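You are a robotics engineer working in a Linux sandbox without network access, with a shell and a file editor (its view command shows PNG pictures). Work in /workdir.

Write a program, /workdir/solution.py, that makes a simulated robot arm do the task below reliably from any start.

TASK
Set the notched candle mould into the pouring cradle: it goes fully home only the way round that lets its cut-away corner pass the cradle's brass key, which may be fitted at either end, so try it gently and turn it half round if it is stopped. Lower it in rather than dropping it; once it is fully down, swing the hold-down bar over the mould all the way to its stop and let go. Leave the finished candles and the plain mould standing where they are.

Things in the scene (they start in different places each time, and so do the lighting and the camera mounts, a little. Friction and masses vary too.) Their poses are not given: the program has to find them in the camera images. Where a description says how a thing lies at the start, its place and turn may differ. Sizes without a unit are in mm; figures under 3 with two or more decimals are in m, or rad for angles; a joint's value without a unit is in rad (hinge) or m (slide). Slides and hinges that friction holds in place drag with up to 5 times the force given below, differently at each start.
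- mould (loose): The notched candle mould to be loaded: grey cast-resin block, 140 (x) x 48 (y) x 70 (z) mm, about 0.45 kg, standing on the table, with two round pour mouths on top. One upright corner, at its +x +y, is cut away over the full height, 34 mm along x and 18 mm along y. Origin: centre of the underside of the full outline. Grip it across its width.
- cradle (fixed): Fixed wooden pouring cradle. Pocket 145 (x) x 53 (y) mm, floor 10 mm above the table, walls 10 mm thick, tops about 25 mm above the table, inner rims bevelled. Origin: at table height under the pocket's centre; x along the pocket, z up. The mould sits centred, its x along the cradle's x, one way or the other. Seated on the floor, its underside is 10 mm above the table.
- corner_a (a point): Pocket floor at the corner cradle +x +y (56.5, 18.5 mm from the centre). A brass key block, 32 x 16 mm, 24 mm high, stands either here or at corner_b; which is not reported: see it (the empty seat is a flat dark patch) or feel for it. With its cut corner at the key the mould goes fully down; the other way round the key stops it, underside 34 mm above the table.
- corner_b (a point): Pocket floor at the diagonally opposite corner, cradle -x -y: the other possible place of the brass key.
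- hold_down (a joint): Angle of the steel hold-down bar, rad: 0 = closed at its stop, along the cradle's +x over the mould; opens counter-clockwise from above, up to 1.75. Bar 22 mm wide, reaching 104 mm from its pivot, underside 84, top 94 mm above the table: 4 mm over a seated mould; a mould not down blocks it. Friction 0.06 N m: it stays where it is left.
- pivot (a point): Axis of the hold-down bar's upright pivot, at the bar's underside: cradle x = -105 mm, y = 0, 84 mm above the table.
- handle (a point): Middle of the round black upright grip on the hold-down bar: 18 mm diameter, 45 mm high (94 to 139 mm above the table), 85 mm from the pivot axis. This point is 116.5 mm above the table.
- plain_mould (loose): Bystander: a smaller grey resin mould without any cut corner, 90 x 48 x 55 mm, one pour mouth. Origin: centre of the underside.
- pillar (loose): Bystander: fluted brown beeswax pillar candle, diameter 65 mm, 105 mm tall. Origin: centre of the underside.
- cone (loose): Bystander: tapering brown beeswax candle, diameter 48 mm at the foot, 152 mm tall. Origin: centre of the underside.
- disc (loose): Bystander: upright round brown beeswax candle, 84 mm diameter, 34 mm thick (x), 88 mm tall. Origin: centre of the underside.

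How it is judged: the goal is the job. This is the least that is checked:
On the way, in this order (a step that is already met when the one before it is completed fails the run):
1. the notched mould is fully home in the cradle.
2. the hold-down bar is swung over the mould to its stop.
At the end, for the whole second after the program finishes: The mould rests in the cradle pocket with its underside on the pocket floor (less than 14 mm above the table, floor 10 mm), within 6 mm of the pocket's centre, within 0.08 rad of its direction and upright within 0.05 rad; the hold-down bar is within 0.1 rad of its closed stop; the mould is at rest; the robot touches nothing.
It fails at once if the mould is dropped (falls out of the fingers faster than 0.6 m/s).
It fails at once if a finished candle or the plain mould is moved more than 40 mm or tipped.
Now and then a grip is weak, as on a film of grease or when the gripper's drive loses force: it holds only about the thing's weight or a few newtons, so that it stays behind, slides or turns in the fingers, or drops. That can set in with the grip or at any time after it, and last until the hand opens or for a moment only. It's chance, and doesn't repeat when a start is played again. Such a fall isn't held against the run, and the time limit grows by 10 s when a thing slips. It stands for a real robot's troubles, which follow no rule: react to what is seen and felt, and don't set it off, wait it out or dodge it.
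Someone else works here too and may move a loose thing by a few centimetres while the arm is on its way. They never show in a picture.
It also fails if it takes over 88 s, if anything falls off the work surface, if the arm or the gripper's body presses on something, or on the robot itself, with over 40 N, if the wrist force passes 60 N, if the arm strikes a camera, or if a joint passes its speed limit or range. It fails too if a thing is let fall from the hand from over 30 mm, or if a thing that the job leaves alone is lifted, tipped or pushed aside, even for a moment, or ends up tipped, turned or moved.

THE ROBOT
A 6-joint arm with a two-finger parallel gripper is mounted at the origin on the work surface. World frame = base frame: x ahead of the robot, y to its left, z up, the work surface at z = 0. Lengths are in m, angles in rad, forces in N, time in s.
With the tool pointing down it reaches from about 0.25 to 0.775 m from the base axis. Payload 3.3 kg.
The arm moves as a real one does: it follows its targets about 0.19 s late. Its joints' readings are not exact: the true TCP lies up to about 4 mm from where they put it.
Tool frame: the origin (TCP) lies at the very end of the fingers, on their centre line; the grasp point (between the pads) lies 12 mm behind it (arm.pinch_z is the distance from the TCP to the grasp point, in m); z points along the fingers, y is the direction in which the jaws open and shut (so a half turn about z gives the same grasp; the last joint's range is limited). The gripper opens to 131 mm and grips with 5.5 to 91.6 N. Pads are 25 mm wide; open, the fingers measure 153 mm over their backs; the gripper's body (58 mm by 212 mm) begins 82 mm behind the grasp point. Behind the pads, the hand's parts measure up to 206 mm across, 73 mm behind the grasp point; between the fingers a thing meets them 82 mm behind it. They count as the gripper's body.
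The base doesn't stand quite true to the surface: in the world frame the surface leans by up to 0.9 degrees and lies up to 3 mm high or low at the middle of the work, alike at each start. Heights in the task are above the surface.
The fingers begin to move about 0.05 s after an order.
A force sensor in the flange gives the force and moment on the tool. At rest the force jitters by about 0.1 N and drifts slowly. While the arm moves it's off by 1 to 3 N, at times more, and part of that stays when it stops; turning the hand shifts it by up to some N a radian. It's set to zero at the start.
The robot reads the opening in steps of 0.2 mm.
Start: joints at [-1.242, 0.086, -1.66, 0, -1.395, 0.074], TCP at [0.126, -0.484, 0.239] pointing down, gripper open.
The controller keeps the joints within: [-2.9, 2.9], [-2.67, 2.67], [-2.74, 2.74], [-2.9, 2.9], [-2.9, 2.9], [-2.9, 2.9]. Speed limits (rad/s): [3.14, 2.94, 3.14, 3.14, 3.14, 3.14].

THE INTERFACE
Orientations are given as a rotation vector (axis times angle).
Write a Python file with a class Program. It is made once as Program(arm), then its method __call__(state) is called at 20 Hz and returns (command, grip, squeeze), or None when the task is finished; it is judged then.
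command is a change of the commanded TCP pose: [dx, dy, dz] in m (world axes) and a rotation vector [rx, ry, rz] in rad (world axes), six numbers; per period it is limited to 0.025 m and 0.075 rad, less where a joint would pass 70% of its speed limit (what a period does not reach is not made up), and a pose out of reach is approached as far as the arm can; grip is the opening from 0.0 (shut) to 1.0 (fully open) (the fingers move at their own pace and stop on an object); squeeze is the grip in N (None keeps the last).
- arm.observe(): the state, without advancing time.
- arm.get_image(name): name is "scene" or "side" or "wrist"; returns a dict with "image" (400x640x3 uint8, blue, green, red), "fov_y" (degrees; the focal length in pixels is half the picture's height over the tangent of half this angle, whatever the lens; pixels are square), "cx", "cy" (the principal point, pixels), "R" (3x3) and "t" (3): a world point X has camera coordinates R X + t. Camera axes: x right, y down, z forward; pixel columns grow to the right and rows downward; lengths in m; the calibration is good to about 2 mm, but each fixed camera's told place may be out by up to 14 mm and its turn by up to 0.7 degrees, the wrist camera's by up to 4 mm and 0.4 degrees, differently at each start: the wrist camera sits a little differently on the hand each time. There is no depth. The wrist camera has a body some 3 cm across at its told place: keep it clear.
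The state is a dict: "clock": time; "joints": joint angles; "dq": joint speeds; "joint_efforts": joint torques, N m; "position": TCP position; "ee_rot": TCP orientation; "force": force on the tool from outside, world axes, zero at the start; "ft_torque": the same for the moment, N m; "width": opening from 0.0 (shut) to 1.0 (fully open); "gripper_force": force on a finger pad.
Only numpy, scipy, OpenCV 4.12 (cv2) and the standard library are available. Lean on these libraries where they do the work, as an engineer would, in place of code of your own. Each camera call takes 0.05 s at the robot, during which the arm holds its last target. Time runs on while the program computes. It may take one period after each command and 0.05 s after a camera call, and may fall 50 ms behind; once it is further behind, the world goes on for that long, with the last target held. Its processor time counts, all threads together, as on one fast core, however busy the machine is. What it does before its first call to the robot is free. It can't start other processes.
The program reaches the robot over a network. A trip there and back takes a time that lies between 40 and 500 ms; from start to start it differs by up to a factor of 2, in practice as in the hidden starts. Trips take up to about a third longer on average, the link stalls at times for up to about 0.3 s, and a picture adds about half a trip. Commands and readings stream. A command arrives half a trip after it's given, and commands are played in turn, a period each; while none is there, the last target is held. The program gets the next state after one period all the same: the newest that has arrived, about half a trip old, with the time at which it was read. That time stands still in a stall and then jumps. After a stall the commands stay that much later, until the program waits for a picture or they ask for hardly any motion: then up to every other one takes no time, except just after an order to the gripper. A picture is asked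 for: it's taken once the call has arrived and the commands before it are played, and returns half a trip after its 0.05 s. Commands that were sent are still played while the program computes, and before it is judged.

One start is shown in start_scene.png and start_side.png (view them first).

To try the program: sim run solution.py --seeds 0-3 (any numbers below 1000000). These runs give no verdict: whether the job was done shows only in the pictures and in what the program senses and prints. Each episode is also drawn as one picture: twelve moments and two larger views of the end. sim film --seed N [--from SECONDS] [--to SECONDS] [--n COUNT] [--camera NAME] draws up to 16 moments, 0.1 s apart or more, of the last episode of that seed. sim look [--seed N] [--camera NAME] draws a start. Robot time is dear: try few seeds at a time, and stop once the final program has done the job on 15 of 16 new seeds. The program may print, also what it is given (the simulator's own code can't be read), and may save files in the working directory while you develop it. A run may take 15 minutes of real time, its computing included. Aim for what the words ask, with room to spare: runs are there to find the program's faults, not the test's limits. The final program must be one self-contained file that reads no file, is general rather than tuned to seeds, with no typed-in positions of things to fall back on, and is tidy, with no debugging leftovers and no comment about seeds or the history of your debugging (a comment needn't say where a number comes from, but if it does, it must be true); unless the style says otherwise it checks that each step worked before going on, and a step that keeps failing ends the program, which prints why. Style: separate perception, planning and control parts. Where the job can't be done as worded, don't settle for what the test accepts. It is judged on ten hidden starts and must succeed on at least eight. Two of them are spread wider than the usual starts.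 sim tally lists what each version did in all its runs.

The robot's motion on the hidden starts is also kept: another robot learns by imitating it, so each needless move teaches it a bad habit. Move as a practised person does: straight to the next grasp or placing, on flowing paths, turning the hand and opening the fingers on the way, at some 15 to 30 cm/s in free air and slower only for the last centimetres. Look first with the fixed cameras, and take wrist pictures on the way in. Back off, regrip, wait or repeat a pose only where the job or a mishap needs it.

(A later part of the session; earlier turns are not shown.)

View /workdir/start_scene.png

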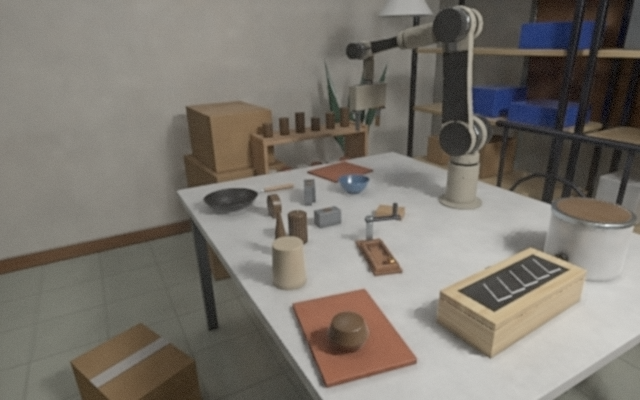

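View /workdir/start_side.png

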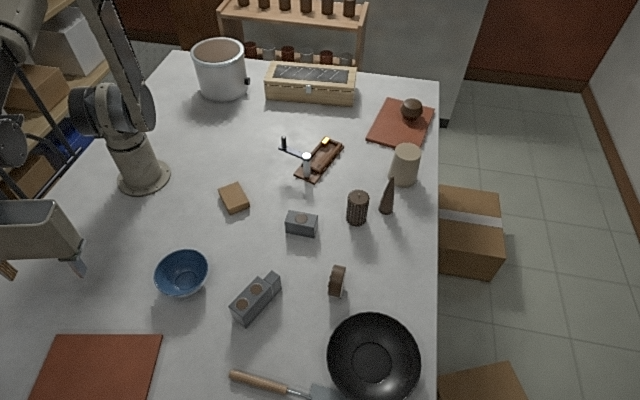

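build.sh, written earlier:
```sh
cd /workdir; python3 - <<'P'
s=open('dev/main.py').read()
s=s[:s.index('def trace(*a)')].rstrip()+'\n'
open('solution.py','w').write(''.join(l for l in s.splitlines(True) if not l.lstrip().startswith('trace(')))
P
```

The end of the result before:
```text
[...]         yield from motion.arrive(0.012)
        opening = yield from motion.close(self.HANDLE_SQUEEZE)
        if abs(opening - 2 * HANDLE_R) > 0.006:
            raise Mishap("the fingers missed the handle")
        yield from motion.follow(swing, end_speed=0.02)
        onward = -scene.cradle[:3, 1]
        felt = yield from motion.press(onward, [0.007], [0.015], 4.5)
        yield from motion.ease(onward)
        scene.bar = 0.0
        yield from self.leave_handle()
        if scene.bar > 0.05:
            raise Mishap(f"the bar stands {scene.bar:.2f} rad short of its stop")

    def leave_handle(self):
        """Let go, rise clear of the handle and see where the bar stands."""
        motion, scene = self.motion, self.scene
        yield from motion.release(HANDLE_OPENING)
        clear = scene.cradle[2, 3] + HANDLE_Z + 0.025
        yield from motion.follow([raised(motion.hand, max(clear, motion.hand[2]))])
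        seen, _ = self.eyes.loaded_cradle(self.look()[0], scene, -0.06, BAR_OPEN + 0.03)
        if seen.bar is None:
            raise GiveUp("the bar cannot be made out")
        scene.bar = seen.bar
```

```bash
cd /workdir && cat dev/build.sh && sed -n 1,640p dev/main.py
```

```bash
cd /workdir && sed -n '641,1400p' dev/main.py | head -c 29000
```

```text
cd /workdir; python3 - <<'P'
s=open('dev/main.py').read()
s=s[:s.index('def trace(*a)')].rstrip()+'\n'
open('solution.py','w').write(''.join(l for l in s.splitlines(True) if not l.lstrip().startswith('trace(')))
P
"""Set the notched candle mould into the pouring cradle and close the hold-down bar.

The file has four parts: the known shapes, perception (pictures to poses), planning
(poses to grasps and paths) and control (paths and force guards to commands).  Program
strings them together.  Lengths are in m, angles in rad; a pose is a 4x4 matrix.
"""
from collections import deque
from dataclasses import dataclass, replace
from itertools import product

import cv2
import numpy as np
from scipy import fft
from scipy.ndimage import gaussian_filter1d, maximum_filter1d
from scipy.spatial.transform import Rotation

cv2.setNumThreads(1)

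# ======================================================================================
# Known shapes
# ======================================================================================

MOULD_X, MOULD_Y, MOULD_H = 0.070, 0.024, 0.070     # half length, half width, height
NOTCH_X, NOTCH_Y = 0.036, 0.006                     # inner corner of the cut
MOUTHS_X, MOUTH_R = (-0.0453, 0.0057), 0.015
BALANCE_X = -0.005                                  # the mould's centre of mass

PLATE_X, PLATE_Y = (-0.125, 0.0905), 0.0425         # the cradle's base plate
POCKET_X, POCKET_Y, WALL = 0.0725, 0.0265, 0.010
FLOOR_Z, WALL_Z, KEY_Z = 0.010, 0.025, 0.034
KEY_X, KEY_Y = 0.0565, 0.0185
PIVOT_X, CAP_R, CAP_Z = -0.105, 0.014, 0.101
BAR_LENGTH, BAR_Y, BAR_Z, BAR_OPEN = 0.104, 0.011, (0.084, 0.094), 1.75
HANDLE_X, HANDLE_R, HANDLE_Z = 0.085, 0.009, 0.139

CONE_R, CONE_H = 0.024, 0.152

FULL_OPENING = 0.131
PAD_X, FINGER_T = 0.0125, 0.011                     # half width, thickness
BODY_X, BODY_Y = 0.029, 0.106                       # half sizes of the gripper's body
BODY_Z, CARRIER_Z = 0.0935, 0.0845                  # from the TCP back to body and carriers
CARRIER_Y = 0.0375                                  # a carrier's reach beyond its pad


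def pose(x=0.0, y=0.0, z=0.0, yaw=0.0):
    c, s = np.cos(yaw), np.sin(yaw)
    return np.array([[c, -s, 0, x], [s, c, 0, y], [0, 0, 1, z], [0, 0, 0, 1.0]])


def rigid(rotvec, shift=(0, 0, 0)):
    T = np.eye(4)
    T[:3, :3], T[:3, 3] = Rotation.from_rotvec(rotvec).as_matrix(), shift
    return T


def apply(T, points):
    return np.asarray(points) @ T[:3, :3].T + T[:3, 3]


def yaw_of(T):
    return np.arctan2(T[1, 0], T[0, 0])


def tilt_of(T):
    return np.arccos(np.clip(T[2, 2], -1, 1))


def wrap(angle):
    return (angle + np.pi) % (2 * np.pi) - np.pi


def bar_pose(cradle, angle):
    return cradle @ pose(PIVOT_X, yaw=angle)


inv = np.linalg.inv

# ======================================================================================
# Perception
# ======================================================================================

PLAIN, OUTLINE, DISC = 0, 1, 2      # edges: any contrast, brown outline, brown on its left


def polyline(corners, kind=PLAIN, closed=True, step=0.004):
    """Edge samples as rows of (point, tangent, kind)."""
    corners = np.array(corners, float)
    rows = []
    for a, b in zip(corners if closed else corners[:-1], np.roll(corners, -1, 0)):
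        length = np.linalg.norm(b - a)
        n = max(1, round(length / step))
        rows += [np.r_[a + (b - a) * (i + 0.5) / n, (b - a) / length, kind] for i in range(n)]
    return np.array(rows)


def ring(x, y, z, radius, kind=PLAIN, n=24):
    a = np.arange(n) * 2 * np.pi / n
    c, s, one = np.cos(a), np.sin(a), np.ones(n)
    return np.c_[x + radius * c, y + radius * s, z * one, -s, c, 0 * one, kind * one]


def level(outline, z, kind=PLAIN):
    return polyline([(x, y, z) for x, y in outline], kind)


def prism(outline, low, high, kind=PLAIN):
    uprights = [polyline([(x, y, low), (x, y, high)], kind, False) for x, y in outline]
    return np.vstack([level(outline, low, kind), level(outline, high, kind), *uprights])


def rectangle(x0, x1, half_y):
    return [(x0, -half_y), (x1, -half_y), (x1, half_y), (x0, half_y)]


@dataclass
class Shape:
    """Edges that show in a picture, and the boxes (low, high corner) that hide them."""
    edges: np.ndarray
    boxes: list

    def at(self, T):
        return [(inv(T), np.array(self.boxes))]


MOULD_OUTLINE = [(-MOULD_X, -MOULD_Y), (MOULD_X, -MOULD_Y), (MOULD_X, NOTCH_Y),
                 (NOTCH_X, NOTCH_Y), (NOTCH_X, MOULD_Y), (-MOULD_X, MOULD_Y)]
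MOULD = Shape(
    np.vstack([prism(MOULD_OUTLINE, 0, MOULD_H)]
              + [ring(x, 0, MOULD_H, MOUTH_R, DISC, 40) for x in MOUTHS_X]),
    [[(-MOULD_X, -MOULD_Y, 0), (NOTCH_X, MOULD_Y, MOULD_H)],
     [(-MOULD_X, -MOULD_Y, 0), (MOULD_X, NOTCH_Y, MOULD_H)]])
CRADLE = Shape(
    np.vstack([prism(rectangle(*PLATE_X, PLATE_Y), 0, FLOOR_Z, OUTLINE),
               level(rectangle(-POCKET_X - WALL, POCKET_X + WALL, POCKET_Y + WALL),
                     WALL_Z, OUTLINE),
               level(rectangle(-POCKET_X, POCKET_X, POCKET_Y), WALL_Z),
               ring(PIVOT_X, 0, CAP_Z, CAP_R)]),
    [[(PLATE_X[0], -PLATE_Y, 0), (PLATE_X[1], PLATE_Y, FLOOR_Z)],
     [(-POCKET_X - WALL, -POCKET_Y - WALL, 0), (POCKET_X + WALL, POCKET_Y + WALL, WALL_Z)]])
CAP = Shape(ring(PIVOT_X, 0, CAP_Z, CAP_R), CRADLE.boxes)
POST = Shape(None, [[(PIVOT_X - CAP_R, -CAP_R, 0), (PIVOT_X + CAP_R, CAP_R, CAP_Z)]])
BAR = Shape(
    np.vstack([polyline([(CAP_R, -BAR_Y, BAR_Z[1]), (BAR_LENGTH, -BAR_Y, BAR_Z[1]),
                         (BAR_LENGTH, BAR_Y, BAR_Z[1]), (CAP_R, BAR_Y, BAR_Z[1])], closed=False),
               ring(HANDLE_X, 0, HANDLE_Z, HANDLE_R)]),
    [[(-CAP_R, -BAR_Y, BAR_Z[0]), (BAR_LENGTH, BAR_Y, BAR_Z[1])],
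     [(HANDLE_X - HANDLE_R, -HANDLE_R, BAR_Z[1]), (HANDLE_X + HANDLE_R, HANDLE_R, HANDLE_Z)]])


def hand_shape(opening, grow=0.003):
    """The gripper in the tool frame as the wrist camera sees it, a little oversize."""
    edge = 0.021        # half width at the body's rounded lower edge
    boxes = [[(-edge - grow, -BODY_Y, -0.17), (edge + grow, BODY_Y, -BODY_Z + grow)]]
    for side in (-1, 1):
        for half_x, reach, low in ((PAD_X, FINGER_T, 0), (edge, CARRIER_Y, -CARRIER_Z)):
            y = sorted([side * (opening / 2 - grow), side * (opening / 2 + reach + grow)])
            boxes.append([(-half_x - grow, y[0], -BODY_Z), (half_x + grow, y[1], low + grow)])
    return Shape(None, boxes)


def sight_blocked(eye, points, solids, reach=1.0, shrink=0.0):
    """Whether the ray from the eye meets a solid before `reach` times the way to each point."""
    blocked = np.zeros(len(points), bool)
    for to_local, boxes in solids:
        origin = apply(to_local, eye)
        ray = (apply(to_local, points) - origin).T + 1e-12
        a = (boxes[:, 0] + shrink - origin)[:, :, None] / ray
        b = (boxes[:, 1] - shrink - origin)[:, :, None] / ray
        enter, leave = np.minimum(a, b).max(1), np.maximum(a, b).min(1)
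        blocked |= ((enter < leave) & (enter < reach) & (leave > 0)).any(0)
    return blocked


def redness(bgr):
    return (bgr[..., 2] - bgr[..., 0]) / (bgr[..., 2] + bgr[..., 0] + 20)


TABLE_SPOTS = np.array(list(product(np.arange(0, 0.9, 0.02), np.arange(-0.8, 0.8, 0.02), [0])))


class View:
    """A calibrated picture."""

    def __init__(self, shot):
        self.image = shot["image"].astype(np.float32)
        self.image = np.maximum(self.image - 0.7 * np.percentile(self.image[::6, ::6], 1), 0)
        self.R, self.t = np.array(shot["R"]), np.array(shot["t"])
        self.focal = self.image.shape[0] / 2 / np.tan(np.radians(shot["fov_y"]) / 2)
        self.centre = np.array([shot["cx"], shot["cy"]])
        self.eye = -self.R.T @ self.t
        self.pose = np.block([[self.R.T, self.eye[:, None]], [np.eye(4)[3]]])
        self.solids = []        # what is known to stand in the way
        pixels = self.project(TABLE_SPOTS)
        table = np.median(self.sample(pixels[self.shows(pixels)][None])[0], 0)
        self.neutral, self.brightness = redness(table), table.sum()

    def project(self, points):
        p = points @ self.R.T + self.t
        return self.centre + self.focal * p[..., :2] / np.maximum(p[..., 2:], 1e-3)

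    def shows(self, pixels, border=4):
        limit = np.array(self.image.shape[1::-1]) - border
        return ((pixels > border) & (pixels < limit)).all(-1)

    def sample(self, pixels, image=None):
        """Values at a two-dimensional array of pixel positions."""
        return cv2.remap(self.image if image is None else image, pixels.astype(np.float32),
                         None, cv2.INTER_LINEAR, borderMode=cv2.BORDER_REPLICATE)

    def from_above(self, corner, cell, size, z):
        """The picture redrawn on the level plane z; rows run along y, columns along x."""
        K = np.array([[self.focal, 0, self.centre[0]], [0, self.focal, self.centre[1]], [0, 0, 1]])
        H = K @ np.c_[self.R[:, :2] * cell, self.R @ np.r_[corner, z] + self.t]
        return cv2.warpPerspective(cv2.GaussianBlur(self.image, (3, 3), 0.6), H, size[::-1],
                                   flags=cv2.INTER_LINEAR | cv2.WARP_INVERSE_MAP,
                                   borderMode=cv2.BORDER_REPLICATE)


class TemplateSearch:
    """Finds a flat, level pattern at any place and turn, by correlation."""
    CELL, BORDER = 0.003, 20

    def __init__(self, size, points, weights, field, turns, oriented):
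        self.size, self.field, self.turns = size, field, turns
        self.spectra = []
        for turn in turns:
            cells = np.round(points @ pose(yaw=turn)[:2, :2].T / self.CELL).astype(int)
            canvas = np.zeros(size, np.complex64)
            np.add.at(canvas, (cells[:, 1], cells[:, 0]),
                      weights * (np.exp(2j * turn) if oriented else 1))
            self.spectra.append(fft.fft2(canvas).conj())

    def __call__(self, view, centre, z, count, allowed=lambda yaw: True, solids=()):
        """The best (x, y, yaw) about a centre at height z; what solids hide is left out."""
        corner = np.asarray(centre) - np.array(self.size[::-1]) / 2 * self.CELL
        field = self.field(view.from_above(corner, self.CELL, self.size, z))
        if view.solids or solids:
            rows, columns = np.indices(self.size).reshape(2, -1) * self.CELL
            points = np.c_[corner[0] + columns, corner[1] + rows, np.full(len(rows), z)]
            field *= (view.shows(view.project(points)) & ~sight_blocked(
                view.eye, points, [*view.solids, *solids])).reshape(self.size)
        spectrum, border, peaks = fft.fft2(field), self.BORDER, []
        for turn, template in zip(self.turns, self.spectra):
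            if not allowed(turn):
                continue
            score = fft.ifft2(spectrum * template).real[border:-border, border:-border].copy()
            for _ in range(3):
                _, best, _, cell = cv2.minMaxLoc(score)
                peaks.append((best, *(corner + (np.array(cell) + border) * self.CELL), turn))
                cv2.circle(score, cell, 6, -1e9, -1)
        found = []
        for _, x, y, yaw in sorted(peaks, reverse=True):
            if all(np.hypot(x - a, y - b) > 0.015 or abs(wrap(yaw - c)) > 0.3
                   for a, b, c in found):
                found.append((x, y, yaw))
                if len(found) == count:
                    break
        return found


def edge_field(bgr):
    """Edge direction (as a doubled angle) with a strength that saturates."""
    field = np.zeros(bgr.shape[:2], np.complex64)
    energy = 0.02 ** 2
    for layer in (np.log(bgr.sum(2) + 30), 1.5 * redness(bgr)):
        gx, gy = (cv2.Sobel(layer, -1, *order, scale=1 / 8) for order in ((1, 0), (0, 1)))
        field += (gx + 1j * gy) ** 2
        energy = energy + gx * gx + gy * gy
    return field / energy


def brown_field(bgr):
    """+1 where the picture is brown, -1 where it is grey."""
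    red = redness(bgr)
    return np.clip((red - np.percentile(red[::3, ::3], 35) - 0.06) / 0.04, -1, 1) + 0j


def top_search(size):
    """Search for the edges of the mould's top face."""
    top = MOULD.edges[MOULD.edges[:, 2] > MOULD_H - 1e-4]
    return TemplateSearch(size, top[:, :2], (-top[:, 4] + 1j * top[:, 3]) ** 2, edge_field,
                          np.radians(np.arange(0, 360, 6)), True)


def plate_search(size):
    """Search for a brown patch the size of the cradle's plate; gives the patch's middle."""
    half = np.array([(PLATE_X[1] - PLATE_X[0]) / 2, PLATE_Y])
    points = np.array(list(product(*(np.arange(-h - 0.02, h + 0.02, 0.001) for h in half))))
    weights = np.where((np.abs(points) < half).all(1), 1.0, -1.5)
    return TemplateSearch(size, points, weights, brown_field,
                          np.radians(np.arange(0, 180, 4)), False)


@dataclass
class Fit:
    pose: np.ndarray
    score: float        # how well the edges in view are borne out, 0 to 1
    count: int          # edge samples in view
    pinned: float       # edge samples that fix the place in the worst level direction


class EdgeMatcher:
    """Compares the edges of a shape with a picture, near a given pose."""
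    STEP = 0.5          # pixels between samples across an edge
    FEWEST = 8          # edge samples

    def __init__(self, view, shape, T, solids=(), stride=1, culled=True):
        self.view = view
        edges = shape.edges[::stride]
        points, tangents = apply(T, edges[:, :3]), edges[:, 3:6] @ T[:3, :3].T
        rays = points - view.eye
        rays /= np.linalg.norm(rays, axis=1, keepdims=True)
        left = np.cross(tangents, rays)
        own = shape.at(T)
        on_left, on_right = (sight_blocked(view.eye, points + side * 0.001 * left, own, np.inf)
                             for side in (1, -1))
        # Which way the brown lies from each edge: +1 left, -1 right, 0 no matter.
        brown = np.select([edges[:, 6] == DISC, edges[:, 6] == OUTLINE],
                          [1, on_left.astype(int) - on_right], 0)
        seen = (view.shows(view.project(points)) & (np.linalg.norm(left, axis=1) > 0.4)
                & ((edges[:, 6] != OUTLINE) | (brown != 0))
                & ~sight_blocked(view.eye, points, own, shrink=0.0002)
                & ~sight_blocked(view.eye, points, [*view.solids, *solids], shrink=0.0002))
        seen |= not culled
        self.edges, self.brown = edges[seen], brown[seen]

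    def profiles(self, T, reach):
        """Edge strength at offsets across each edge, these offsets, and how fast each edge
        moves across with the pose (shifts, then turns, along the shape's own axes)."""
        view = self.view
        points = apply(T, self.edges[:, :3])
        pixels = view.project(points)
        along = view.project(points + 0.0013 * self.edges[:, 3:6] @ T[:3, :3].T) - pixels
        normals = along[:, ::-1] * [1, -1] / np.linalg.norm(along, axis=1, keepdims=True)
        offsets = np.arange(-reach - 2, reach + 2.01, self.STEP)
        line = pixels[:, None] + offsets[:, None] * normals[:, None]
< truncated lines 342-351 >
...ew.focal, -np.sum(normals * (pixels - view.centre), 1)]
        slope = slope / depth @ view.R @ T[:3, :3]
        return strength, offsets[4:-4], np.c_[slope, np.cross(self.edges[:, :3], slope)]

    @staticmethod
    def support(strength):
        return strength ** 2 / (strength ** 2 + 0.035 ** 2)

    def score(self, T):
        if len(self.edges) < self.FEWEST:
            return 0.0
        return float(np.mean(self.support(self.profiles(T, 0.5)[0].max(1))))

    def pinned(self, T):
        if len(self.edges) < self.FEWEST:
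            return 0.0
        strength, _, J = self.profiles(T, 0.5)
        ways = J[:, :2] / (np.linalg.norm(J[:, :2], axis=1, keepdims=True) + 1e-9)
        return np.linalg.eigvalsh(ways.T * self.support(strength.max(1)) @ ways)[0]

    def align(self, T, span):
        """The best of all shifts of up to `span` along the shape's axes."""
        if len(self.edges) < self.FEWEST:
            return T
        shifts = np.stack(np.meshgrid(*(np.arange(-s, s + 1e-6, step) for s, step
                                        in zip(span, (0.001, 0.001, 0.003)))), -1).reshape(-1, 3)
        scale = self.view.focal / np.linalg.norm(T[:3, 3] - self.view.eye)
        strength, offsets, J = self.profiles(T, np.ceil(1.7 * max(span) * scale))
        rival = maximum_filter1d(strength, 13, axis=1) + 1e-6
        support = gaussian_filter1d(self.support(strength) * strength / rival, 1.0, axis=1)
        cells = np.rint((J[:, :3] @ shifts.T - offsets[0]) / self.STEP).astype(int)
        votes = np.take_along_axis(support, np.clip(cells, 0, len(offsets) - 1), 1).sum(0)
        return T @ pose(*shifts[np.argmax(votes)])

    def refine(self, T, expected, sigma, reaches):
        """Gauss-Newton on edge distances; sigma is the likely departure from `expected`."""
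        if len(self.edges) < self.FEWEST:
            return T
        stiffness = 1 / np.square(sigma)
        for reach in reaches:
            strength, offsets, J = self.profiles(T, reach)
            peak = np.argmax(strength * np.exp(-0.5 * (offsets / reach) ** 2), 1)
            peak, row = np.clip(peak, 1, len(offsets) - 2), np.arange(len(peak))
            before, top, after = (strength[row, peak + k] for k in (-1, 0, 1))
            bend = np.minimum(before - 2 * top + after, -1e-6)
            miss = offsets[peak] + self.STEP * np.clip((before - after) / (2 * bend), -1, 1)
            departure = inv(expected) @ T
            departure = np.r_[departure[:3, 3], Rotation.from_matrix(departure[:3, :3]).as_rotvec()]
            move = np.zeros(6)
            for _ in range(3):
                weight = self.support(top) / (1 + ((miss - J @ move) / (0.35 * reach)) ** 2)
                move = np.linalg.solve(J.T * weight @ J + np.diag(stiffness),
                                       J.T @ (weight * miss) - stiffness * departure)
            T = T @ rigid(move[3:], move[:3])
        return T


def best_fit(view, shape, guesses, sigma, solids=lambda T: (), merit=lambda T: 1.0,
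             span=None, keep=2):
    """Fit a shape from each guess and return the best fit, with its score times merit."""
    rough = []
    for guess in guesses:
        matcher = EdgeMatcher(view, shape, guess, solids(guess), stride=2)
        T = matcher.refine(matcher.align(guess, span) if span else guess, guess, sigma, (4, 2.5))
        count = len(matcher.edges)
        rough.append((matcher.score(T) * merit(T) * count / (count + 10), T, guess))
    fits = []
    for _, T, guess in sorted(rough, key=lambda item: -item[0])[:keep]:
        matcher = EdgeMatcher(view, shape, T, solids(T))
        T = matcher.refine(T, guess, sigma, (3, 2, 1.5, 1.5))
        fits.append(Fit(T, matcher.score(T) * merit(T), len(matcher.edges), matcher.pinned(T)))
    return max(fits, key=lambda fit: fit.score * fit.count / (fit.count + 20))


def colours(view, points, solids=()):
    """The colours at those of the points that are in sight."""
    pixels = view.project(points)
    seen = view.shows(pixels) & ~sight_blocked(view.eye, points, [*view.solids, *solids])
    return view.sample(pixels[seen][None])[0] if seen.any() else np.zeros((0, 3))


def greyness(view, mould):
    """The share of the mould's top, beside the mouths, that is not brown."""
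    spots = [(x, y, MOULD_H) for x, y in product((-0.064, -0.02, 0.03), (-0.017, 0, 0.017))]
    spots += [(0.045, -0.009, MOULD_H), (0.06, -0.009, MOULD_H)]
    red = redness(colours(view, apply(mould, spots)))
    return float(np.mean(red < view.neutral + 0.05)) if len(red) else 1.0


def find_bar(view, cradle, low=-0.06, high=BAR_OPEN + 0.03):
    """The bar's angle and a score, from its edges and the darkness of its handle."""
    matcher = EdgeMatcher(view, BAR, bar_pose(cradle, (low + high) / 2), culled=False)
    core = [(HANDLE_X, 0, z) for z in np.linspace(BAR_Z[1] + 0.008, HANDLE_Z - 0.004, 5)]

    def score(angle):
        T = bar_pose(cradle, angle)
        shade = colours(view, apply(T, core)).sum(1) / view.brightness
        dark = np.mean(np.clip(1 - shade, 0, 0.6)) / 0.6 if len(shade) else 0.0
        return 0.7 * matcher.score(T) + 0.3 * dark

    angle = max(np.arange(low, high, 0.02), key=score)
    angle = max(angle + np.linspace(-0.015, 0.015, 7), key=score)
    return angle, score(angle)


def post_evidence(view, cradle):
    """How grey the post looks, and how well its cap's rim is borne out."""
    cap = EdgeMatcher(view, CAP, cradle).score(cradle)
    core = [(PIVOT_X, 0, z) for z in np.linspace(0.03, CAP_Z, 6)]
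    red = redness(colours(view, apply(cradle, core)))
    return (cap + (np.mean(red < view.neutral + 0.08) if len(red) else 0.0)) / 2


def key_evidence(view, cradle, bar):
    """How much more like brass corner a looks than corner b; a hidden one counts as neither."""
    solids = POST.at(cradle) + BAR.at(bar_pose(cradle, bar))
    top = np.array(list(product(KEY_X + np.linspace(-0.012, 0.012, 7),
                                KEY_Y + np.linspace(-0.005, 0.005, 3), [KEY_Z])))
    floor = [(x, 0, FLOOR_Z) for x in np.linspace(-0.05, 0.05, 21)]

    wood = colours(view, apply(cradle, floor), solids)
    if not len(wood):
        return 0.0
    wood = np.median(wood, 0)

    def yellowness(bgr):
        return bgr @ [-1, 2, -1] / (bgr.sum(-1) + 30)

    def brassiness(end):
        bgr = colours(view, apply(cradle, top * [end, end, 1]), solids)
        if len(bgr) < 9:
            return 0.035
        gleam = np.clip(np.log((bgr[:, 2] + 10) / (wood[2] + 10)) - 0.3, 0, 0.5)
        coloured = np.clip((redness(bgr) - view.neutral - 0.04) / 0.1, 0, 1)
        coloured[bgr[:, 2] > 0.45 * view.brightness] = 1
        return np.percentile(coloured * (yellowness(bgr) - yellowness(wood) + 0.1 * gleam), 70)

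    return brassiness(1) - brassiness(-1)


def find_cone(view, centre, half_span):
    """Place (x, y) and score of the tapering candle: a dark, brownish triangle."""
    smooth = cv2.GaussianBlur(view.image, (3, 3), 0.6)
    grey = np.log(smooth.sum(2) + 30)
    likely = (grey < cv2.blur(grey, (21, 21)) - 0.1) & (redness(smooth) > view.neutral + 0.01)
    z = np.linspace(0.15, 0.95, 9) * CONE_H
    radius = (0.002 + (CONE_R - 0.002) * (1 - z / CONE_H))[:, None]
    for cell in (0.004, 0.001):
        grid = np.stack(np.meshgrid(*(np.arange(c - h, c + h, cell)
                                      for c, h in zip(centre, half_span))), -1).reshape(-1, 2)
        for height in z[[4, 6]]:
            core = view.project(np.c_[grid, np.full(len(grid), height)])
            shown = view.shows(core)
            grid = grid[shown][likely[tuple(np.round(core[shown]).astype(int).T[::-1])]]
        if not len(grid):
            return None, 0.0
        across = (grid - view.eye[:2])[:, None, ::-1] * [1, -1]
        across /= np.linalg.norm(across, axis=2, keepdims=True)
        heights = np.broadcast_to(z, (len(grid), len(z)))
        inner, outer = (np.array([view.sample(view.project(np.dstack(
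            [grid[:, None] + side * across * r, heights])), grey) for side in (-1, 1)])
            for r in (np.maximum(radius - 0.003, 0), radius + 0.004))
        contrast = np.maximum(outer - inner, 0).min(0)
        score = np.mean(contrast / (contrast + 0.2), 1)
        centre, half_span = grid[np.argmax(score)], (0.006, 0.006)
    return centre, float(score.max())


@dataclass
class Scene:
    """What is believed about the things on the table."""
    mould: np.ndarray
    cradle: np.ndarray
    bar: float          # rad
    key: int            # +1 at corner a, -1 at corner b
    cone: np.ndarray    # (x, y) in the cradle's frame, or None if it was not seen

    def seat(self):
        """The pose of the mould when it is home."""
        return self.cradle @ pose(z=FLOOR_Z, yaw=0 if self.key > 0 else np.pi)

    def is_home(self, mould):
        off = inv(self.seat()) @ mould
        return bool(np.abs(off[:2, 3]).max() < 0.006 and off[2, 3] < 0.007
                    and abs(yaw_of(off)) < 0.08 and tilt_of(off) < 0.08)

    def fixture(self):
        return POST.at(self.cradle) + BAR.at(bar_pose(self.cradle, self.bar))


class Eyes:
    """Takes pictures and finds the things in them."""
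    WORK_CENTRE, WORK_CELLS, NEAR_CELLS = (0.50, 0.0), (450, 300), (108, 108)
    ON_TABLE = (0.02, 0.02, 0.003, 0.008, 0.008, 0.2)       # spreads for EdgeMatcher.refine
    FROM_WRIST = (0.01, 0.01, 0.004, 0.002, 0.002, 0.1)
    ASLANT = (0.01, 0.01, 0.01, 0.1, 0.1, 0.1)
    IN_HAND = (0.005, 0.005, 0.004, 0.001, 0.02, 0.004)
    GOOD = 0.6

    def __init__(self, arm):
        self.arm = arm
        self.mould_anywhere = top_search(self.WORK_CELLS)
        self.mould_nearby = top_search(self.NEAR_CELLS)
        self.plate_anywhere = plate_search(self.WORK_CELLS)
        self.plate_nearby = plate_search(self.NEAR_CELLS)
        self.camera_to_tool = None

    def fixed(self, name):
        return View(self.arm.get_image(name))

    def wrist(self, opening):
        """A wrist picture, and the tool's pose when it was taken."""
        view = self.fixed("wrist")
        tool = view.pose @ self.camera_to_tool
        view.solids = hand_shape(opening).at(tool)
        return view, tool

    def survey(self, tool):
        """Find everything with the fixed cameras, while the tool rests at the given pose."""
        views = [self.fixed("side"), self.fixed("scene")]
        self.camera_to_tool = inv(self.fixed("wrist").pose) @ tool
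        cradles = [self.cradle_anywhere(views[0])]
        cradles.append(self.cradle_anywhere(views[1], cradles[0]))
        seen = [(view, fit.pose) for view, fit in zip(views, cradles) if fit.score > self.GOOD]
        mould = next(filter(None, map(self.mould_from_afar, views)), None)
        if not seen or mould is None:
            return None
        bar = find_bar(*seen[0])[0]
        key = sum(key_evidence(view, T, bar) for view, T in seen)
        cradle = seen[0][1]
        cone, score = find_cone(seen[0][0], self.WORK_CENTRE, (0.42, 0.6))
        cone = apply(inv(cradle), np.r_[cone, 0])[:2] if score > 0.45 else None
        trace("survey", cradles, bar, [key_evidence(view, T, bar) for view, T in seen], cone, score)
        # One camera gives the layout; the two together place it better on the table.
        shift = pose(*np.mean([(T - cradle)[:2, 3] for _, T in seen], 0))
        return Scene(shift @ mould.pose, shift @ cradle, bar, 1 if key > 0 else -1, cone)

    def cradle_anywhere(self, view, hint=None):
        if hint is not None and hint.score > self.GOOD:
            return self.cradle_near(view, hint.pose, sigma=self.ON_TABLE)
        guesses = [pose(x, y, 0, yaw + flip) @ pose(-np.mean(PLATE_X))
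                   for x, y, yaw in self.plate_anywhere(view, self.WORK_CENTRE, 0.015, 6)
                   for flip in (0, np.pi)]
        return best_fit(view, CRADLE, guesses, self.ON_TABLE, POST.at,
                        lambda T: 0.7 + 0.3 * post_evidence(view, T), keep=3)

    def cradle_near(self, view, cradle, solids=(), sigma=FROM_WRIST):
        """Fit the cradle when it may lie some centimetres from the given pose."""
        middle, yaw = apply(cradle, (np.mean(PLATE_X), 0, 0)), yaw_of(cradle)
        places = self.plate_nearby(view, middle[:2], middle[2] + 0.013, 3,
                                   lambda turn: abs(wrap(2 * (turn - yaw))) < 0.14, solids)
        guesses = [cradle] + [pose(x - middle[0], y - middle[1]) @ cradle for x, y, _ in places]
        return best_fit(view, CRADLE, guesses, sigma, lambda T: [*POST.at(T), *solids],
                        span=(0.01, 0.008, 0.003))

    def cradle_at(self, view, cradle, solids):
        """Fit the cradle when it lies within a few millimetres of the given pose."""
        return best_fit(view, CRADLE, [cradle], self.FROM_WRIST, lambda T: solids,
                        span=(0.005, 0.005, 0))

    def mould_from_afar(self, view):
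        guesses = [pose(x, y, 0, yaw)
                   for x, y, yaw in self.mould_anywhere(view, self.WORK_CENTRE, MOULD_H, 10)]
        fit = best_fit(view, MOULD, guesses, self.ON_TABLE,
                       merit=lambda T: greyness(view, T), keep=3)
        trace("mould_from_afar", fit)
        return fit if fit.score > self.GOOD else None

    def mould_below(self, view, near, perched=False):
        """The mould within some centimetres of a pose, in a wrist picture.  After a fall it
        may be perched on something, higher than the table and aslant."""
        z = near[2, 3]
        guesses = [pose(x, y, z, yaw)
                   for x, y, yaw in self.mould_nearby(view, near[:2, 3], z + MOULD_H, 4)]
        fit = best_fit(view, MOULD, guesses, self.FROM_WRIST,
                       merit=lambda T: greyness(view, T), span=(0.004, 0.004, 0.009))
        if perched and fit.score < 0.9:
            middle = pose(z=MOULD_H)
            guesses = [pose(x, y, top, yaw) @ rigid((roll, pitch, 0)) @ inv(middle)
                       for top in MOULD_H + np.array([0.012, 0.028])
                       for x, y, yaw in self.mould_nearby(view, near[:2, 3], top, 2)
                       for roll, pitch in product((-0.3, 0, 0.3), (-0.17, 0, 0.17))]
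            aslant = best_fit(view, MOULD, [near] + guesses, self.ASLANT, keep=4,
                              merit=lambda T: greyness(view, T), span=(0.004, 0.004, 0.006))
            fit = max(fit, aslant, key=lambda fit: fit.score)
        trace("mould_below", fit)
        return fit if fit.score > self.GOOD - 0.1 and fit.count > 60 else None

    def mould_in_hand(self, view, tool, held):
        """The mould's pose in the tool frame; it may have slid or turned from `held`."""
        fit = best_fit(view, MOULD, [tool @ held], self.IN_HAND, span=(0.004, 0.005, 0.006))
        trace("mould_in_hand", fit)
        if fit.score < 0.75:
            guesses = [tool @ rigid((0, turn, 0), (0, 0, drop)) @ held for turn, drop
                       in product(np.linspace(-0.6, 0.6, 13), (0, 0.009, 0.018, 0.027))]
```

```text
            fit = best_fit(view, MOULD, guesses, self.IN_HAND, span=(0.008, 0.002, 0.003), keep=4)
            trace("mould_in_hand wide", fit)
        return inv(tool) @ fit.pose if fit.score > self.GOOD - 0.15 else None

    def loaded_cradle(self, view, scene, low, high):
        """The scene's cradle and bar as a wrist picture shows them, with the bar between the
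        angles low and high, and whether the mould is home (None if too little of it shows)."""
        seated = MOULD.at(scene.seat())
        cradle = best_fit(view, CRADLE, [scene.cradle], self.FROM_WRIST,
                          lambda T: scene.fixture() + seated, span=(0.008, 0.008, 0.003))
        cradle = cradle.pose if cradle.score > self.GOOD and cradle.count > 30 else scene.cradle
        angle, score = find_bar(view, cradle, low, high)
        seen = replace(scene, cradle=cradle, bar=angle if score > 0.45 else None)
        if seen.bar is None:
            return seen, None
        mould = best_fit(view, MOULD, [seen.seat()], self.FROM_WRIST,
                         lambda T: CRADLE.at(cradle) + seen.fixture(), span=(0.004, 0.004, 0.003))
        off = inv(seen.seat()) @ mould.pose
        trace("loaded", cradle, angle, score, mould, off)
        home = mould.score > self.GOOD and seen.is_home(mould.pose)
        return seen, (home if mould.count > 120 else None)


# ======================================================================================
# Planning
#
# The hand is planned as (x, y, z, yaw, pitch).  Its yaw is that of the tool's x axis,
# towards the wrist camera, and is never wrapped, so that it tells where the last joint is.
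# ======================================================================================

FLIP = rigid((np.pi, 0, 0))
CRUISE, TURN_RATE, ACCELERATION, PERIOD = 0.28, 1.35, 0.7, 0.05
ABOVE_CLUTTER = 0.125       # higher than anything in the way but the cone and the handle
ABOVE_ALL = 0.175
MOULD_OPENING, HANDLE_OPENING = 0.072, 0.044


def tool_pose(hand):
    return pose(*hand[:4]) @ rigid((0, hand[4], 0)) @ FLIP


def between_pads(held):
    """A mould's pose in the tool frame once the pads have centred and squared it."""
    side = np.sign(held[0, 0])
    squared = rigid((0, np.arctan2(-side * held[2, 0], side * held[0, 0]), 0),
                    (held[0, 3], 0, held[2, 3]))
    return squared @ FLIP @ pose(yaw=0 if side > 0 else np.pi)


def raised(hand, z):
    return np.r_[hand[:2], z, hand[3:]]


def bezier(*points, n=25):
    layers = np.repeat(np.array(points, float)[:, None], n, 1)
    t = np.linspace(0, 1, n)[:, None]
    while len(layers) > 1:
        layers = layers[:-1] * (1 - t) + layers[1:] * t
    return layers[0]


def with_turn(path, start, goal, free):
    """The path with the whole turn from start to goal spread over the points marked free."""
    steps = np.linalg.norm(np.diff(path[:, :3], axis=0), axis=1) + 1e-6
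    progress = gaussian_filter1d(np.r_[0, np.cumsum(steps * free[1:])], 2, mode="nearest")
    progress = (progress - progress[0]) / (progress[-1] - progress[0])
    return np.c_[path[:, :3], start[3:] + progress[:, None] * (goal[3:] - start[3:])]


def arch(start, goal, leave_z, turn_z, top_z):
    """Straight up to leave_z, then in a rounded arch at top_z down on to the goal; the hand
    turns while it is above turn_z."""
    top_z, leave_z = max(top_z, start[2], goal[2]), max(leave_z, start[2])
    way = goal - start
    corner = way * min(0.5, 0.07 / (np.linalg.norm(way[:2]) + 1e-9))
    path = np.vstack([
        bezier(start, raised(start, leave_z)),
        bezier(raised(start, leave_z), raised(start, top_z), raised(start + corner, top_z)),
        bezier(raised(start + corner, top_z), raised(goal - corner, top_z)),
        bezier(raised(goal - corner, top_z), raised(goal, top_z), goal)])
    free = path[:, 2] >= turn_z
    free[-10:] = False
    return with_turn(path, start, goal, free)


def swoop(start, goal):
    """From free air in one curve that comes down on to the goal from above."""
    top_z = max(start[2], goal[2] + min(0.05, 0.3 * np.linalg.norm(goal[:2] - start[:2])))
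    path = bezier(start, raised((start + goal) / 2, top_z), raised(goal, top_z), goal, n=60)
    return with_turn(path, start, goal, np.arange(len(path)) < len(path) - 4)


def funnel(start, goal, aligned_z):
    """Down to the goal, coming into line with it by the height aligned_z."""
    aligned_z = np.clip(aligned_z, goal[2], start[2])
    return np.vstack([bezier(start, raised(goal, 0.7 * start[2] + 0.3 * aligned_z),
                             raised(goal, aligned_z)), bezier(raised(goal, aligned_z), goal)])


def timed(path, start_speed, speed, end_speed):
    """Targets one period apart along a path, within the limits of speed and acceleration."""
    step = np.diff(path, axis=0)
    length = np.linalg.norm([np.linalg.norm(step[:, :3], axis=1),
                             np.linalg.norm(step[:, 3:], axis=1) * CRUISE / TURN_RATE], 4, axis=0)
    along = np.r_[0, np.cumsum(length + 1e-9)]
    s = np.linspace(0, along[-1], 150)
    path, ds = np.array([np.interp(s, along, axis) for axis in path.T]).T, s[1]
    bend = np.linalg.norm(gaussian_filter1d(np.diff(path[:, :3], 2, axis=0), 3, axis=0), axis=1)
    limit = np.minimum(speed, np.r_[start_speed, np.maximum(ds / np.sqrt(bend + 1e-12), 0.06),
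                                    end_speed])
    gain = 2 * ACCELERATION * np.abs(s[:, None] - s)
    v = np.sqrt((limit ** 2 + gain).min(1))
    t = np.r_[0, np.cumsum(2 * ds / (v[1:] + v[:-1]))]
    ticks = np.linspace(0, t[-1], max(1, int(np.ceil(t[-1] / PERIOD))) + 1)[1:]
    return np.array([np.interp(ticks, t, axis) for axis in path.T]).T


class Planner:
    """Chooses grasps and paths that suit the wrist's range and keep clear of tall things."""
    WRIST_RANGE = 2.75
    MARGIN = 0.02
    HAND = [(BODY_X, BODY_Y, BODY_Z), (BODY_X, MOULD_OPENING / 2 + CARRIER_Y, CARRIER_Z),
            (PAD_X, MOULD_OPENING / 2 + FINGER_T, 0)]

    def __init__(self, hand, last_joint):
        self.wrist_offset = last_joint - np.arctan2(hand[1], hand[0]) + hand[3]

    def wound(self, hand, near_yaw):
        """The same hand pose with the yaw nearest to near_yaw that the wrist allows, or None."""
        straight = np.arctan2(hand[1], hand[0]) + self.wrist_offset
        yaws = straight + wrap(hand[3] - straight) + 2 * np.pi * np.array([-1, 0, 1])
        yaws = yaws[np.abs(yaws - straight) < self.WRIST_RANGE]
        if not len(yaws):
            return None
        return np.r_[hand[:3], yaws[np.argmin(np.abs(yaws - near_yaw))], hand[4]]

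    def hand_for(self, mould, held, near_yaw):
        """The hand that puts the mould, held as given in the tool frame, at the given pose."""
        x_axis = (mould @ inv(held))[:3, 0]
        hand = np.r_[0, 0, 0, np.arctan2(x_axis[1], x_axis[0]), -np.arcsin(x_axis[2])]
        hand[:3] = mould[:3, 3] - apply(tool_pose(hand), held[:3, 3])
        return self.wound(hand, near_yaw)

    @staticmethod
    def clearance(scene, hands, parts):
        """Least gap between the tall things and the parts (half x, half y, underside) that the
        hand carries at these poses.  Heights are known better than places, and count double."""
        bar = bar_pose(scene.cradle, scene.bar)
        columns = [(*apply(bar, (0, 0, CAP_Z)), CAP_R),
                   (*apply(bar, (HANDLE_X, 0, HANDLE_Z)), HANDLE_R)]
        columns += [(*apply(bar, (x, 0, BAR_Z[1])), BAR_Y + 0.003)
                    for x in np.linspace(0.02, BAR_LENGTH - BAR_Y, 5)]
        if scene.cone is not None:
            columns += [(*apply(scene.cradle, (*scene.cone, share * CONE_H)),
                         0.003 + (1 - share) * CONE_R) for share in (1, 0.8, 0.5)]
        x, y, top, radius = np.array(columns).T
        hands = np.atleast_2d(hands)[:, :, None]
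        local = (x - hands[:, 0] + 1j * (y - hands[:, 1])) * np.exp(-1j * hands[:, 3])
        gaps = []
        for half_x, half_y, underside in parts:
            aside = np.hypot(np.maximum(np.abs(local.real) - half_x, 0),
                             np.maximum(np.abs(local.imag) - half_y, 0)) - radius
            gaps.append(np.maximum(aside, 2 * (hands[:, 2] + underside - top)).min())
        return min(gaps)

    def grasp(self, scene, hand, first_seen, committed=False):
        """The hand at the best grasp across the mould's width.  The tall things are known from
        the fixed cameras, so the grasp should also be clear where these showed the mould.  Once
        committed, the hand keeps its way round if it can."""
        doubt = np.r_[(first_seen - scene.mould)[:2, 3], 0, 0, 0]
        options = []
        for flip, x, depth in product((0, np.pi), BALANCE_X + 0.009 * np.arange(-5, 4),
                                      (0.032, 0.024, 0.015)):
            if x * np.cos(flip) < -0.02:        # the wrist camera must see past the mould's end
                continue
            spot = (x, 0, MOULD_H - depth)
            pick = self.wound(np.r_[apply(scene.mould, spot), yaw_of(scene.mould) + flip, 0],
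                              hand[3])
            if pick is None:
                continue
            place = self.hand_for(scene.seat(), inv(pose(*spot, flip) @ FLIP), pick[3])
            if place is None:
                continue
            gaps = [self.clearance(scene, at, self.HAND) for at in (pick, pick + doubt, place)]
            turning = abs(pick[3] - hand[3]) + 1.5 * abs(place[3] - pick[3])
            cost = (6 * np.sum(np.maximum(1 - np.array(gaps) / self.MARGIN, 0) ** 2)
                    + 100 * abs(x - BALANCE_X) - 150 * depth + 1.5 * turning)
            if committed and abs(pick[3] - hand[3]) > np.pi / 2:
                cost += 100
            if min(max(gaps[:2]), gaps[2]) > 0:
                options.append((cost, pick))
        if not options:
            raise GiveUp("no grasp suits the wrist's range and keeps the hand clear")
        return min(options, key=lambda option: option[0])[1]

    def approach(self, scene, start, grasp):
        """The way to a point over the grasp from which to look: a low one if it is clear."""
        for height in (scene.mould[2, 3] + ABOVE_CLUTTER + 0.003, ABOVE_ALL):
            path = swoop(start, raised(grasp, height))
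            if self.clearance(scene, path, self.HAND) > 1.5 * self.MARGIN:
                break
        return path

    def carry(self, scene, start, goal, hang):
        """An arch for the mould, which reaches `hang` below the TCP: a low one if it is clear."""
        base = scene.cradle[2, 3] + hang
        for top in (ABOVE_CLUTTER + 0.025, ABOVE_ALL + 0.005):
            path = arch(start, goal, base + 0.085, base + top - 0.02, base + top)
            aloft = path[np.linalg.norm(path[:, :2] - start[:2], axis=1) > 0.005]
            load = [(MOULD_X + 0.03, MOULD_Y + 0.01, -hang)]
            if not len(aloft) or self.clearance(scene, aloft, load) > self.MARGIN:
                break
        return path

    @staticmethod
    def until_in_view(path):
        """The path cut a little short if the wrist camera leads, as it then sees the far end of
        the cradle only before the mould is over it."""
        goal = path[-1]
        left = goal[:2] - path[:, :2]
        ahead = left @ [np.cos(goal[3]), np.sin(goal[3])]
        early = np.flatnonzero((ahead > 0.015) & (np.linalg.norm(left, axis=1) < 0.04))
        return path[:early[-1] + 1] if len(early) else path

    def on_handle(self, scene, angles, flip, near_yaw):
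        """Hand poses on the handle at these bar angles, the pads facing along the swing."""
        hands = []
        for angle in angles:
            bar = bar_pose(scene.cradle, angle)
            hand = self.wound(np.r_[apply(bar, (HANDLE_X, 0, HANDLE_Z - 0.028)),
                                    yaw_of(bar) + flip, 0], near_yaw)
            if hand is None:
                return None
            hands.append(hand)
            near_yaw = hand[3]
        return np.array(hands)

    def swing(self, scene, hand, end):
        """The swing of the bar, if possible with the wrist camera on the pivot's side."""
        angles = np.linspace(scene.bar, end, 40)
        for flip in (np.pi, 0):
            path = self.on_handle(scene, angles, flip, hand[3])
            if path is not None:
                return path
        raise GiveUp("the wrist cannot follow the bar")


# ======================================================================================
# Control
#
# Motions are generators that yield one command a period.
# ======================================================================================

class Mishap(Exception):
    """A step went wrong, and can be tried again."""


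class GiveUp(Exception):
    """The job cannot go on."""


class Motion:
    """Keeps the commanded hand pose and moves it along paths, watching grip and force."""
    HOLDING = (0.042, 0.056)        # openings with the mould between the pads
    LAG = 0.32                      # s from a command until the arm is read to be there

    def __init__(self, state):
        self.forces = deque(maxlen=5)
        self.sense(state)
        self.hand = np.r_[state["position"], yaw_of(self.tool), 0.0]
        self.rotation = self.tool[:3, :3]
        self.grip, self.squeeze, self.speed = FULL_OPENING, 40.0, 0.0
        self.loaded = False         # whether the mould should be in the fingers
        self.weak = False           # whether this grip on it has sagged

    def sense(self, state):
        self.state = state
        self.tool = rigid(state["ee_rot"], state["position"])
        self.position, self.force = np.array(state["position"]), np.array(state["force"])
        self.opening = state["width"] * FULL_OPENING
        self.forces.append(self.force)

    def firm(self):
        return self.state["gripper_force"] > 0.8 * self.squeeze

    def tick(self, hand):
        rotation = tool_pose(hand)[:3, :3]
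        turn = Rotation.from_matrix(rotation @ self.rotation.T).as_rotvec()
        command = np.r_[hand[:3] - self.hand[:3], turn]
        self.hand, self.rotation = np.array(hand), rotation
        yield command, self.grip / FULL_OPENING, self.squeeze
        if self.loaded and self.opening < self.HOLDING[0]:
            self.loaded, self.speed = False, 0.0
            raise Mishap("the mould slipped out of the fingers")
        if self.loaded and not self.weak and not self.firm():
            self.weak, self.squeeze = True, 2 * self.squeeze

    def follow(self, path, speed=CRUISE, end_speed=0.0, abort=lambda: False):
        """Move along a path; returns False if abort() cut it short."""
        for hand in timed(np.vstack([self.hand, path]), self.speed, speed, end_speed):
            yield from self.tick(hand)
            if abort():
                self.speed = 0.0
                return False
        self.speed = end_speed
        return True

    def wait(self, done, timeout):
        """Hold still until done() or for timeout seconds; returns done()."""
        self.speed, end = 0.0, self.state["clock"] + timeout
        while not done() and self.state["clock"] < end:
            yield from self.tick(self.hand)
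        return done()

    def arrive(self, within=0.002):
        return (yield from self.wait(
            lambda: np.linalg.norm(self.position - self.hand[:3]) < within, 0.9))

    def press(self, direction, distances, speeds, limit):
        """Creep on, at these speeds up to these distances, until the force against the motion
        has risen by `limit`; returns whether it did.  The target is kept close ahead of the
        arm, which bounds the push however late the readings come."""
        start, gone, self.speed = self.hand.copy(), 0.0, 0.0
        zero, furthest, since = None, -np.inf, self.state["clock"]
        while True:
            reached = (self.position - start[:3]) @ direction
            if zero is None and reached > -0.004:
                zero = np.median(self.forces, 0)
            if zero is not None and (zero - self.force) @ direction > limit:
                return True
            if reached > furthest + 0.0005:
                furthest, since = reached, self.state["clock"]
            if reached > distances[-1] - 0.001 or self.state["clock"] > since + 1.0:
                return False
            speed = speeds[np.searchsorted(distances, gone)]
            lead = 0.001 + self.LAG * speed
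            gone = max(gone, min(gone + speed * PERIOD, reached + lead, distances[-1]))
            yield from self.tick(start + np.r_[direction * gone, 0, 0])

    def ease(self, direction):
        """Take the target back to where the arm was stopped."""
        ahead = max((self.hand[:3] - self.position) @ direction - 0.0005, 0)
        yield from self.tick(self.hand - np.r_[direction * ahead, 0, 0])

    def close(self, squeeze):
        """Shut the fingers; returns the opening at which they stopped."""
        self.grip, self.squeeze, self.weak = 0.0, squeeze, False
        yield from self.wait(lambda: self.state["gripper_force"] > min(0.6 * squeeze, 4.0)
                             or self.opening < 0.004, 1.2)
        return self.opening

    def release(self, opening):
        """Open the fingers, and wait until they have begun to move."""
        self.loaded, self.grip, before = False, opening, self.opening
        if not (yield from self.wait(
                lambda: self.opening > min(before + 0.002, opening - 0.003), 1.5)):
            raise GiveUp("the fingers do not open")


# ======================================================================================
# The job
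# ======================================================================================

DOWN = np.array([0, 0, -1.0])


class Program:
    MOULD_SQUEEZE, HANDLE_SQUEEZE = 40.0, 6.0
    TRIES = 5

    def __init__(self, arm):
        self.eyes = Eyes(arm)
        self.motion = self.planner = self.scene = self.steps = None
        self.held = None        # the mould's pose in the tool frame, as the wrist camera sees it
        self.home = False       # whether the mould is in its seat
        self.fell = False       # whether it may have landed on something
        self.misses = 0         # approaches in a row that did not find it

    def __call__(self, state):
        if self.steps is None:
            self.motion = Motion(state)
            self.planner = Planner(self.motion.hand, state["joints"][5])
            self.steps = self.job()
        self.motion.sense(state)
        try:
            return next(self.steps, None)
        except GiveUp as reason:
            print(f"Stopped: {reason}.")
            return None

    def job(self):
        for _ in range(self.TRIES):
            self.scene = self.eyes.survey(self.motion.tool)
            if self.scene:
                break
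        else:
            raise GiveUp("the fixed cameras do not show the mould and the cradle")
        trace("scene", self.scene.mould, self.scene.cradle, self.scene.bar, self.scene.key)
        for _ in range(self.TRIES):
            try:
                if not self.home:
                    yield from self.pick()
                    yield from self.place()
                yield from self.close_bar()
                print("The mould is home and the bar is at its stop.")
                return
            except Mishap as mishap:
                reason = str(mishap)
            print(f"Mishap: {reason}.")
            yield from self.leave_handle() if self.home else self.find_again()
        raise GiveUp(f"{reason}, after {self.TRIES} tries")

    def look(self):
        return self.eyes.wrist(self.motion.opening)

    # ---- picking -------------------------------------------------------------------

    def aim(self, first_seen):
        """Find the mould under the hand; returns the grasp, and whether the mould stood sharp
        in the picture about where it was expected."""
        scene = self.scene
        fit = self.eyes.mould_below(self.look()[0], scene.mould, self.fell)
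        self.misses = 0 if fit else self.misses + 1
        if self.misses > 1:
            raise GiveUp("the mould is not to be seen standing on its foot")
        if not fit:
            raise Mishap("the mould is not where it was seen")
        steady = fit.score > 0.85 and np.linalg.norm((fit.pose - scene.mould)[:2, 3]) < 0.02
        scene.mould = fit.pose
        return self.planner.grasp(scene, self.motion.hand, first_seen, committed=True), steady

    def pick(self):
        """Come down on the mould, looking late in case it has been moved, and grip it."""
        motion, scene, first_seen = self.motion, self.scene, self.scene.mould
        motion.grip = MOULD_OPENING
        grasp = self.planner.grasp(scene, motion.hand, first_seen)
        yield from motion.follow(self.planner.approach(scene, motion.hand, grasp), end_speed=0.1)
        grasp, steady = self.aim(first_seen)
        top = scene.mould[2, 3] + MOULD_H
        if not steady or motion.hand[2] > top + 0.07:
            yield from motion.follow(funnel(motion.hand, raised(grasp, top + 0.028), 0), 0.18, 0.06)
            grasp, _ = self.aim(first_seen)
        yield from motion.follow(funnel(motion.hand, grasp, top + 0.014), 0.15)
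        yield from motion.arrive(0.012)
        for _ in range(self.TRIES):
            opening = yield from motion.close(self.MOULD_SQUEEZE)
            if not motion.HOLDING[0] < opening < motion.HOLDING[1]:
                raise Mishap("the fingers did not shut on the mould's width")
            if (yield from motion.wait(motion.firm, 0.2)):
                break
            print("The grip is weak: gripping again.")
            yield from motion.release(MOULD_OPENING - 0.012)
        else:
            raise GiveUp("the gripper does not squeeze")
        self.held = between_pads(inv(motion.tool) @ scene.mould)
        motion.loaded = True

    def find_again(self):
        """Let go, rise clear and find where the mould now is."""
        motion, scene = self.motion, self.scene
        self.fell = True
        yield from motion.release(MOULD_OPENING)
        yield from motion.follow([np.r_[motion.hand[:2], max(motion.hand[2], ABOVE_ALL),
                                        motion.hand[3], 0]])
        yield from motion.arrive(0.01)
        fit = (self.eyes.mould_below(self.look()[0], pose(*motion.position[:2]), perched=True)
               or self.eyes.mould_from_afar(self.eyes.fixed("side"))
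               or self.eyes.mould_from_afar(self.eyes.fixed("scene")))
        if not fit:
            raise GiveUp("the mould is not to be seen standing on its foot")
        self.home = self.held is not None and scene.is_home(fit.pose)
        if self.home:
            self.true_across(scene.cradle, motion.tool)
        else:
            scene.mould = fit.pose

    # ---- placing -------------------------------------------------------------------

    def holding(self, mould):
        """The hand that holds the mould at the given pose."""
        hand = self.planner.hand_for(mould, self.held, self.motion.hand[3])
        if hand is None:
            raise GiveUp("the wrist cannot turn the mould far enough")
        return hand

    def over_seat(self, height):
        """The hand that holds the mould in line with its seat, underside at this height."""
        return self.holding(self.scene.seat() @ pose(z=height - FLOOR_Z))

    def sight(self, fit_cradle):
        """Measure the held mould and the cradle in one picture, so that the camera's errors
        cancel; returns whether the cradle was made out.  A mould that has slid badly in the
        fingers is put back."""
        view, tool = self.look()
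        held = self.eyes.mould_in_hand(view, tool, self.held)
        if held is None:
            yield from self.motion.wait(lambda: False, 0.3)     # ends early if it has fallen
        else:
            self.held = held
        if held is None or tilt_of(FLIP @ held) > 0.35:
            yield from self.put_back()
            raise Mishap("the mould has turned in the fingers")
        fit = fit_cradle(view, self.scene.cradle, MOULD.at(tool @ held) + self.scene.fixture())
        trace("sight", held, fit)
        seen = fit.score > self.eyes.GOOD and fit.pinned > 5
        if seen:
            self.scene.cradle = fit.pose
        return seen

    def put_back(self):
        """Stand the mould where it was picked up, feeling for the table."""
        motion, spot = self.motion, self.scene.mould
        yield from motion.arrive(0.005)
        above = self.holding(pose(z=ABOVE_CLUTTER) @ spot)
        path = [motion.hand]
        if np.linalg.norm((above - motion.hand)[:2]) > 0.01:
            path = self.planner.carry(self.scene, motion.hand, above, self.held[2, 3])
        down = self.holding(spot)
        low = raised(down, min(down[2] + 0.05, path[-1][2]))
        yield from motion.follow(np.vstack([path, low]), 0.2, 0.02)
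        yield from motion.press(DOWN, [low[2] - down[2] + 0.008], [0.022], 4.0)
        yield from motion.ease(DOWN)

    def bring_over(self):
        """Carry the mould to just above the key, sighting the cradle on the way."""
        motion, planner = self.motion, self.planner
        above = self.over_seat(ABOVE_CLUTTER)
        path = planner.carry(self.scene, motion.hand, above, self.held[2, 3])

        def better_put_back():
            picked, seat = (np.linalg.norm(motion.hand[:2] - T[:2, 3])
                            for T in (self.scene.mould, self.scene.cradle))
            return motion.weak and (picked < 0.06 or seat > 0.25)

        if not (yield from motion.follow(planner.until_in_view(path), CRUISE, 0.1, better_put_back)):
            yield from self.put_back()
            raise Mishap("the grip has gone weak")
        offsets = [-0.045, 0.03]
        while not (yield from self.sight(self.eyes.cradle_near)):
            if not offsets:
                raise GiveUp("the cradle cannot be made out from above")
            along = np.array([np.cos(above[3]), np.sin(above[3]), 0, 0, 0])
            yield from motion.follow([self.over_seat(ABOVE_ALL) + offsets.pop(0) * along])
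        goal = self.over_seat(KEY_Z + 0.012)
        over_post = (goal - motion.hand)[:3] @ self.scene.cradle[:3, 0] > 0.01
        aligned = self.over_seat(CAP_Z + 0.004 if over_post else 0.075)[2]
        yield from motion.follow(funnel(motion.hand, goal, aligned), 0.2, 0.03)
        yield from self.sight(self.eyes.cradle_at)

    def lower(self):
        """Lower the mould gently; returns its underside's height when it is stopped."""
        motion = self.motion
        yield from motion.follow([self.over_seat(KEY_Z + 0.005)], 0.03, 0.02)
        depths = [motion.hand[2] - self.over_seat(FLOOR_Z + z)[2] for z in (0.004, -0.008)]
        felt = yield from motion.press(DOWN, depths, (0.02, 0.01), 4.0)
        trace("lowered", inv(self.scene.seat()) @ motion.tool @ self.held, felt, motion.force)
        yield from motion.ease(DOWN)
        if not (felt and self.scene.is_home(motion.tool @ self.held)):
            yield from self.sight(self.eyes.cradle_at)
        return (inv(self.scene.cradle) @ motion.tool @ self.held)[2, 3]

    def place(self):
        motion, scene = self.motion, self.scene
        yield from self.bring_over()
        for attempt in range(self.TRIES):
            height = yield from self.lower()
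            if height < FLOOR_Z + 0.007:
                break
            if height > KEY_Z - 0.004 or attempt % 2:
                print("The key stops the mould: turning it half round.")
                scene.key = -scene.key
                yield from self.bring_over()
            else:
                print("The mould has caught on the rim: lining it up again.")
                yield from motion.follow([raised(motion.hand, self.over_seat(KEY_Z + 0.008)[2])])
                yield from motion.arrive()
                yield from self.sight(self.eyes.cradle_at)
        else:
            yield from self.put_back()
            yield from motion.release(MOULD_OPENING)
            raise GiveUp("the mould does not go home either way round")
        self.true_across(scene.cradle, motion.tool)
        self.home = True
        yield from motion.release(MOULD_OPENING - 0.008)

    def true_across(self, seen, tool):
        """Correct the cradle's place along the tool's y axis from a wrist sighting.  The pads
        centre the mould, so its sideways offset as seen in the hand is the camera's own."""
        across = tool[:3, 1]
        error = (seen - self.scene.cradle)[:3, 3] @ across - self.held[1, 3]
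        self.scene.cradle = pose(*across * error) @ self.scene.cradle

    # ---- the hold-down bar ---------------------------------------------------------

    def close_bar(self):
        """Take the handle, checking the mould on the way, and swing the bar to its stop."""
        motion, scene = self.motion, self.scene
        clear = scene.cradle[2, 3] + HANDLE_Z + 0.012
        above = raised(self.plan
```

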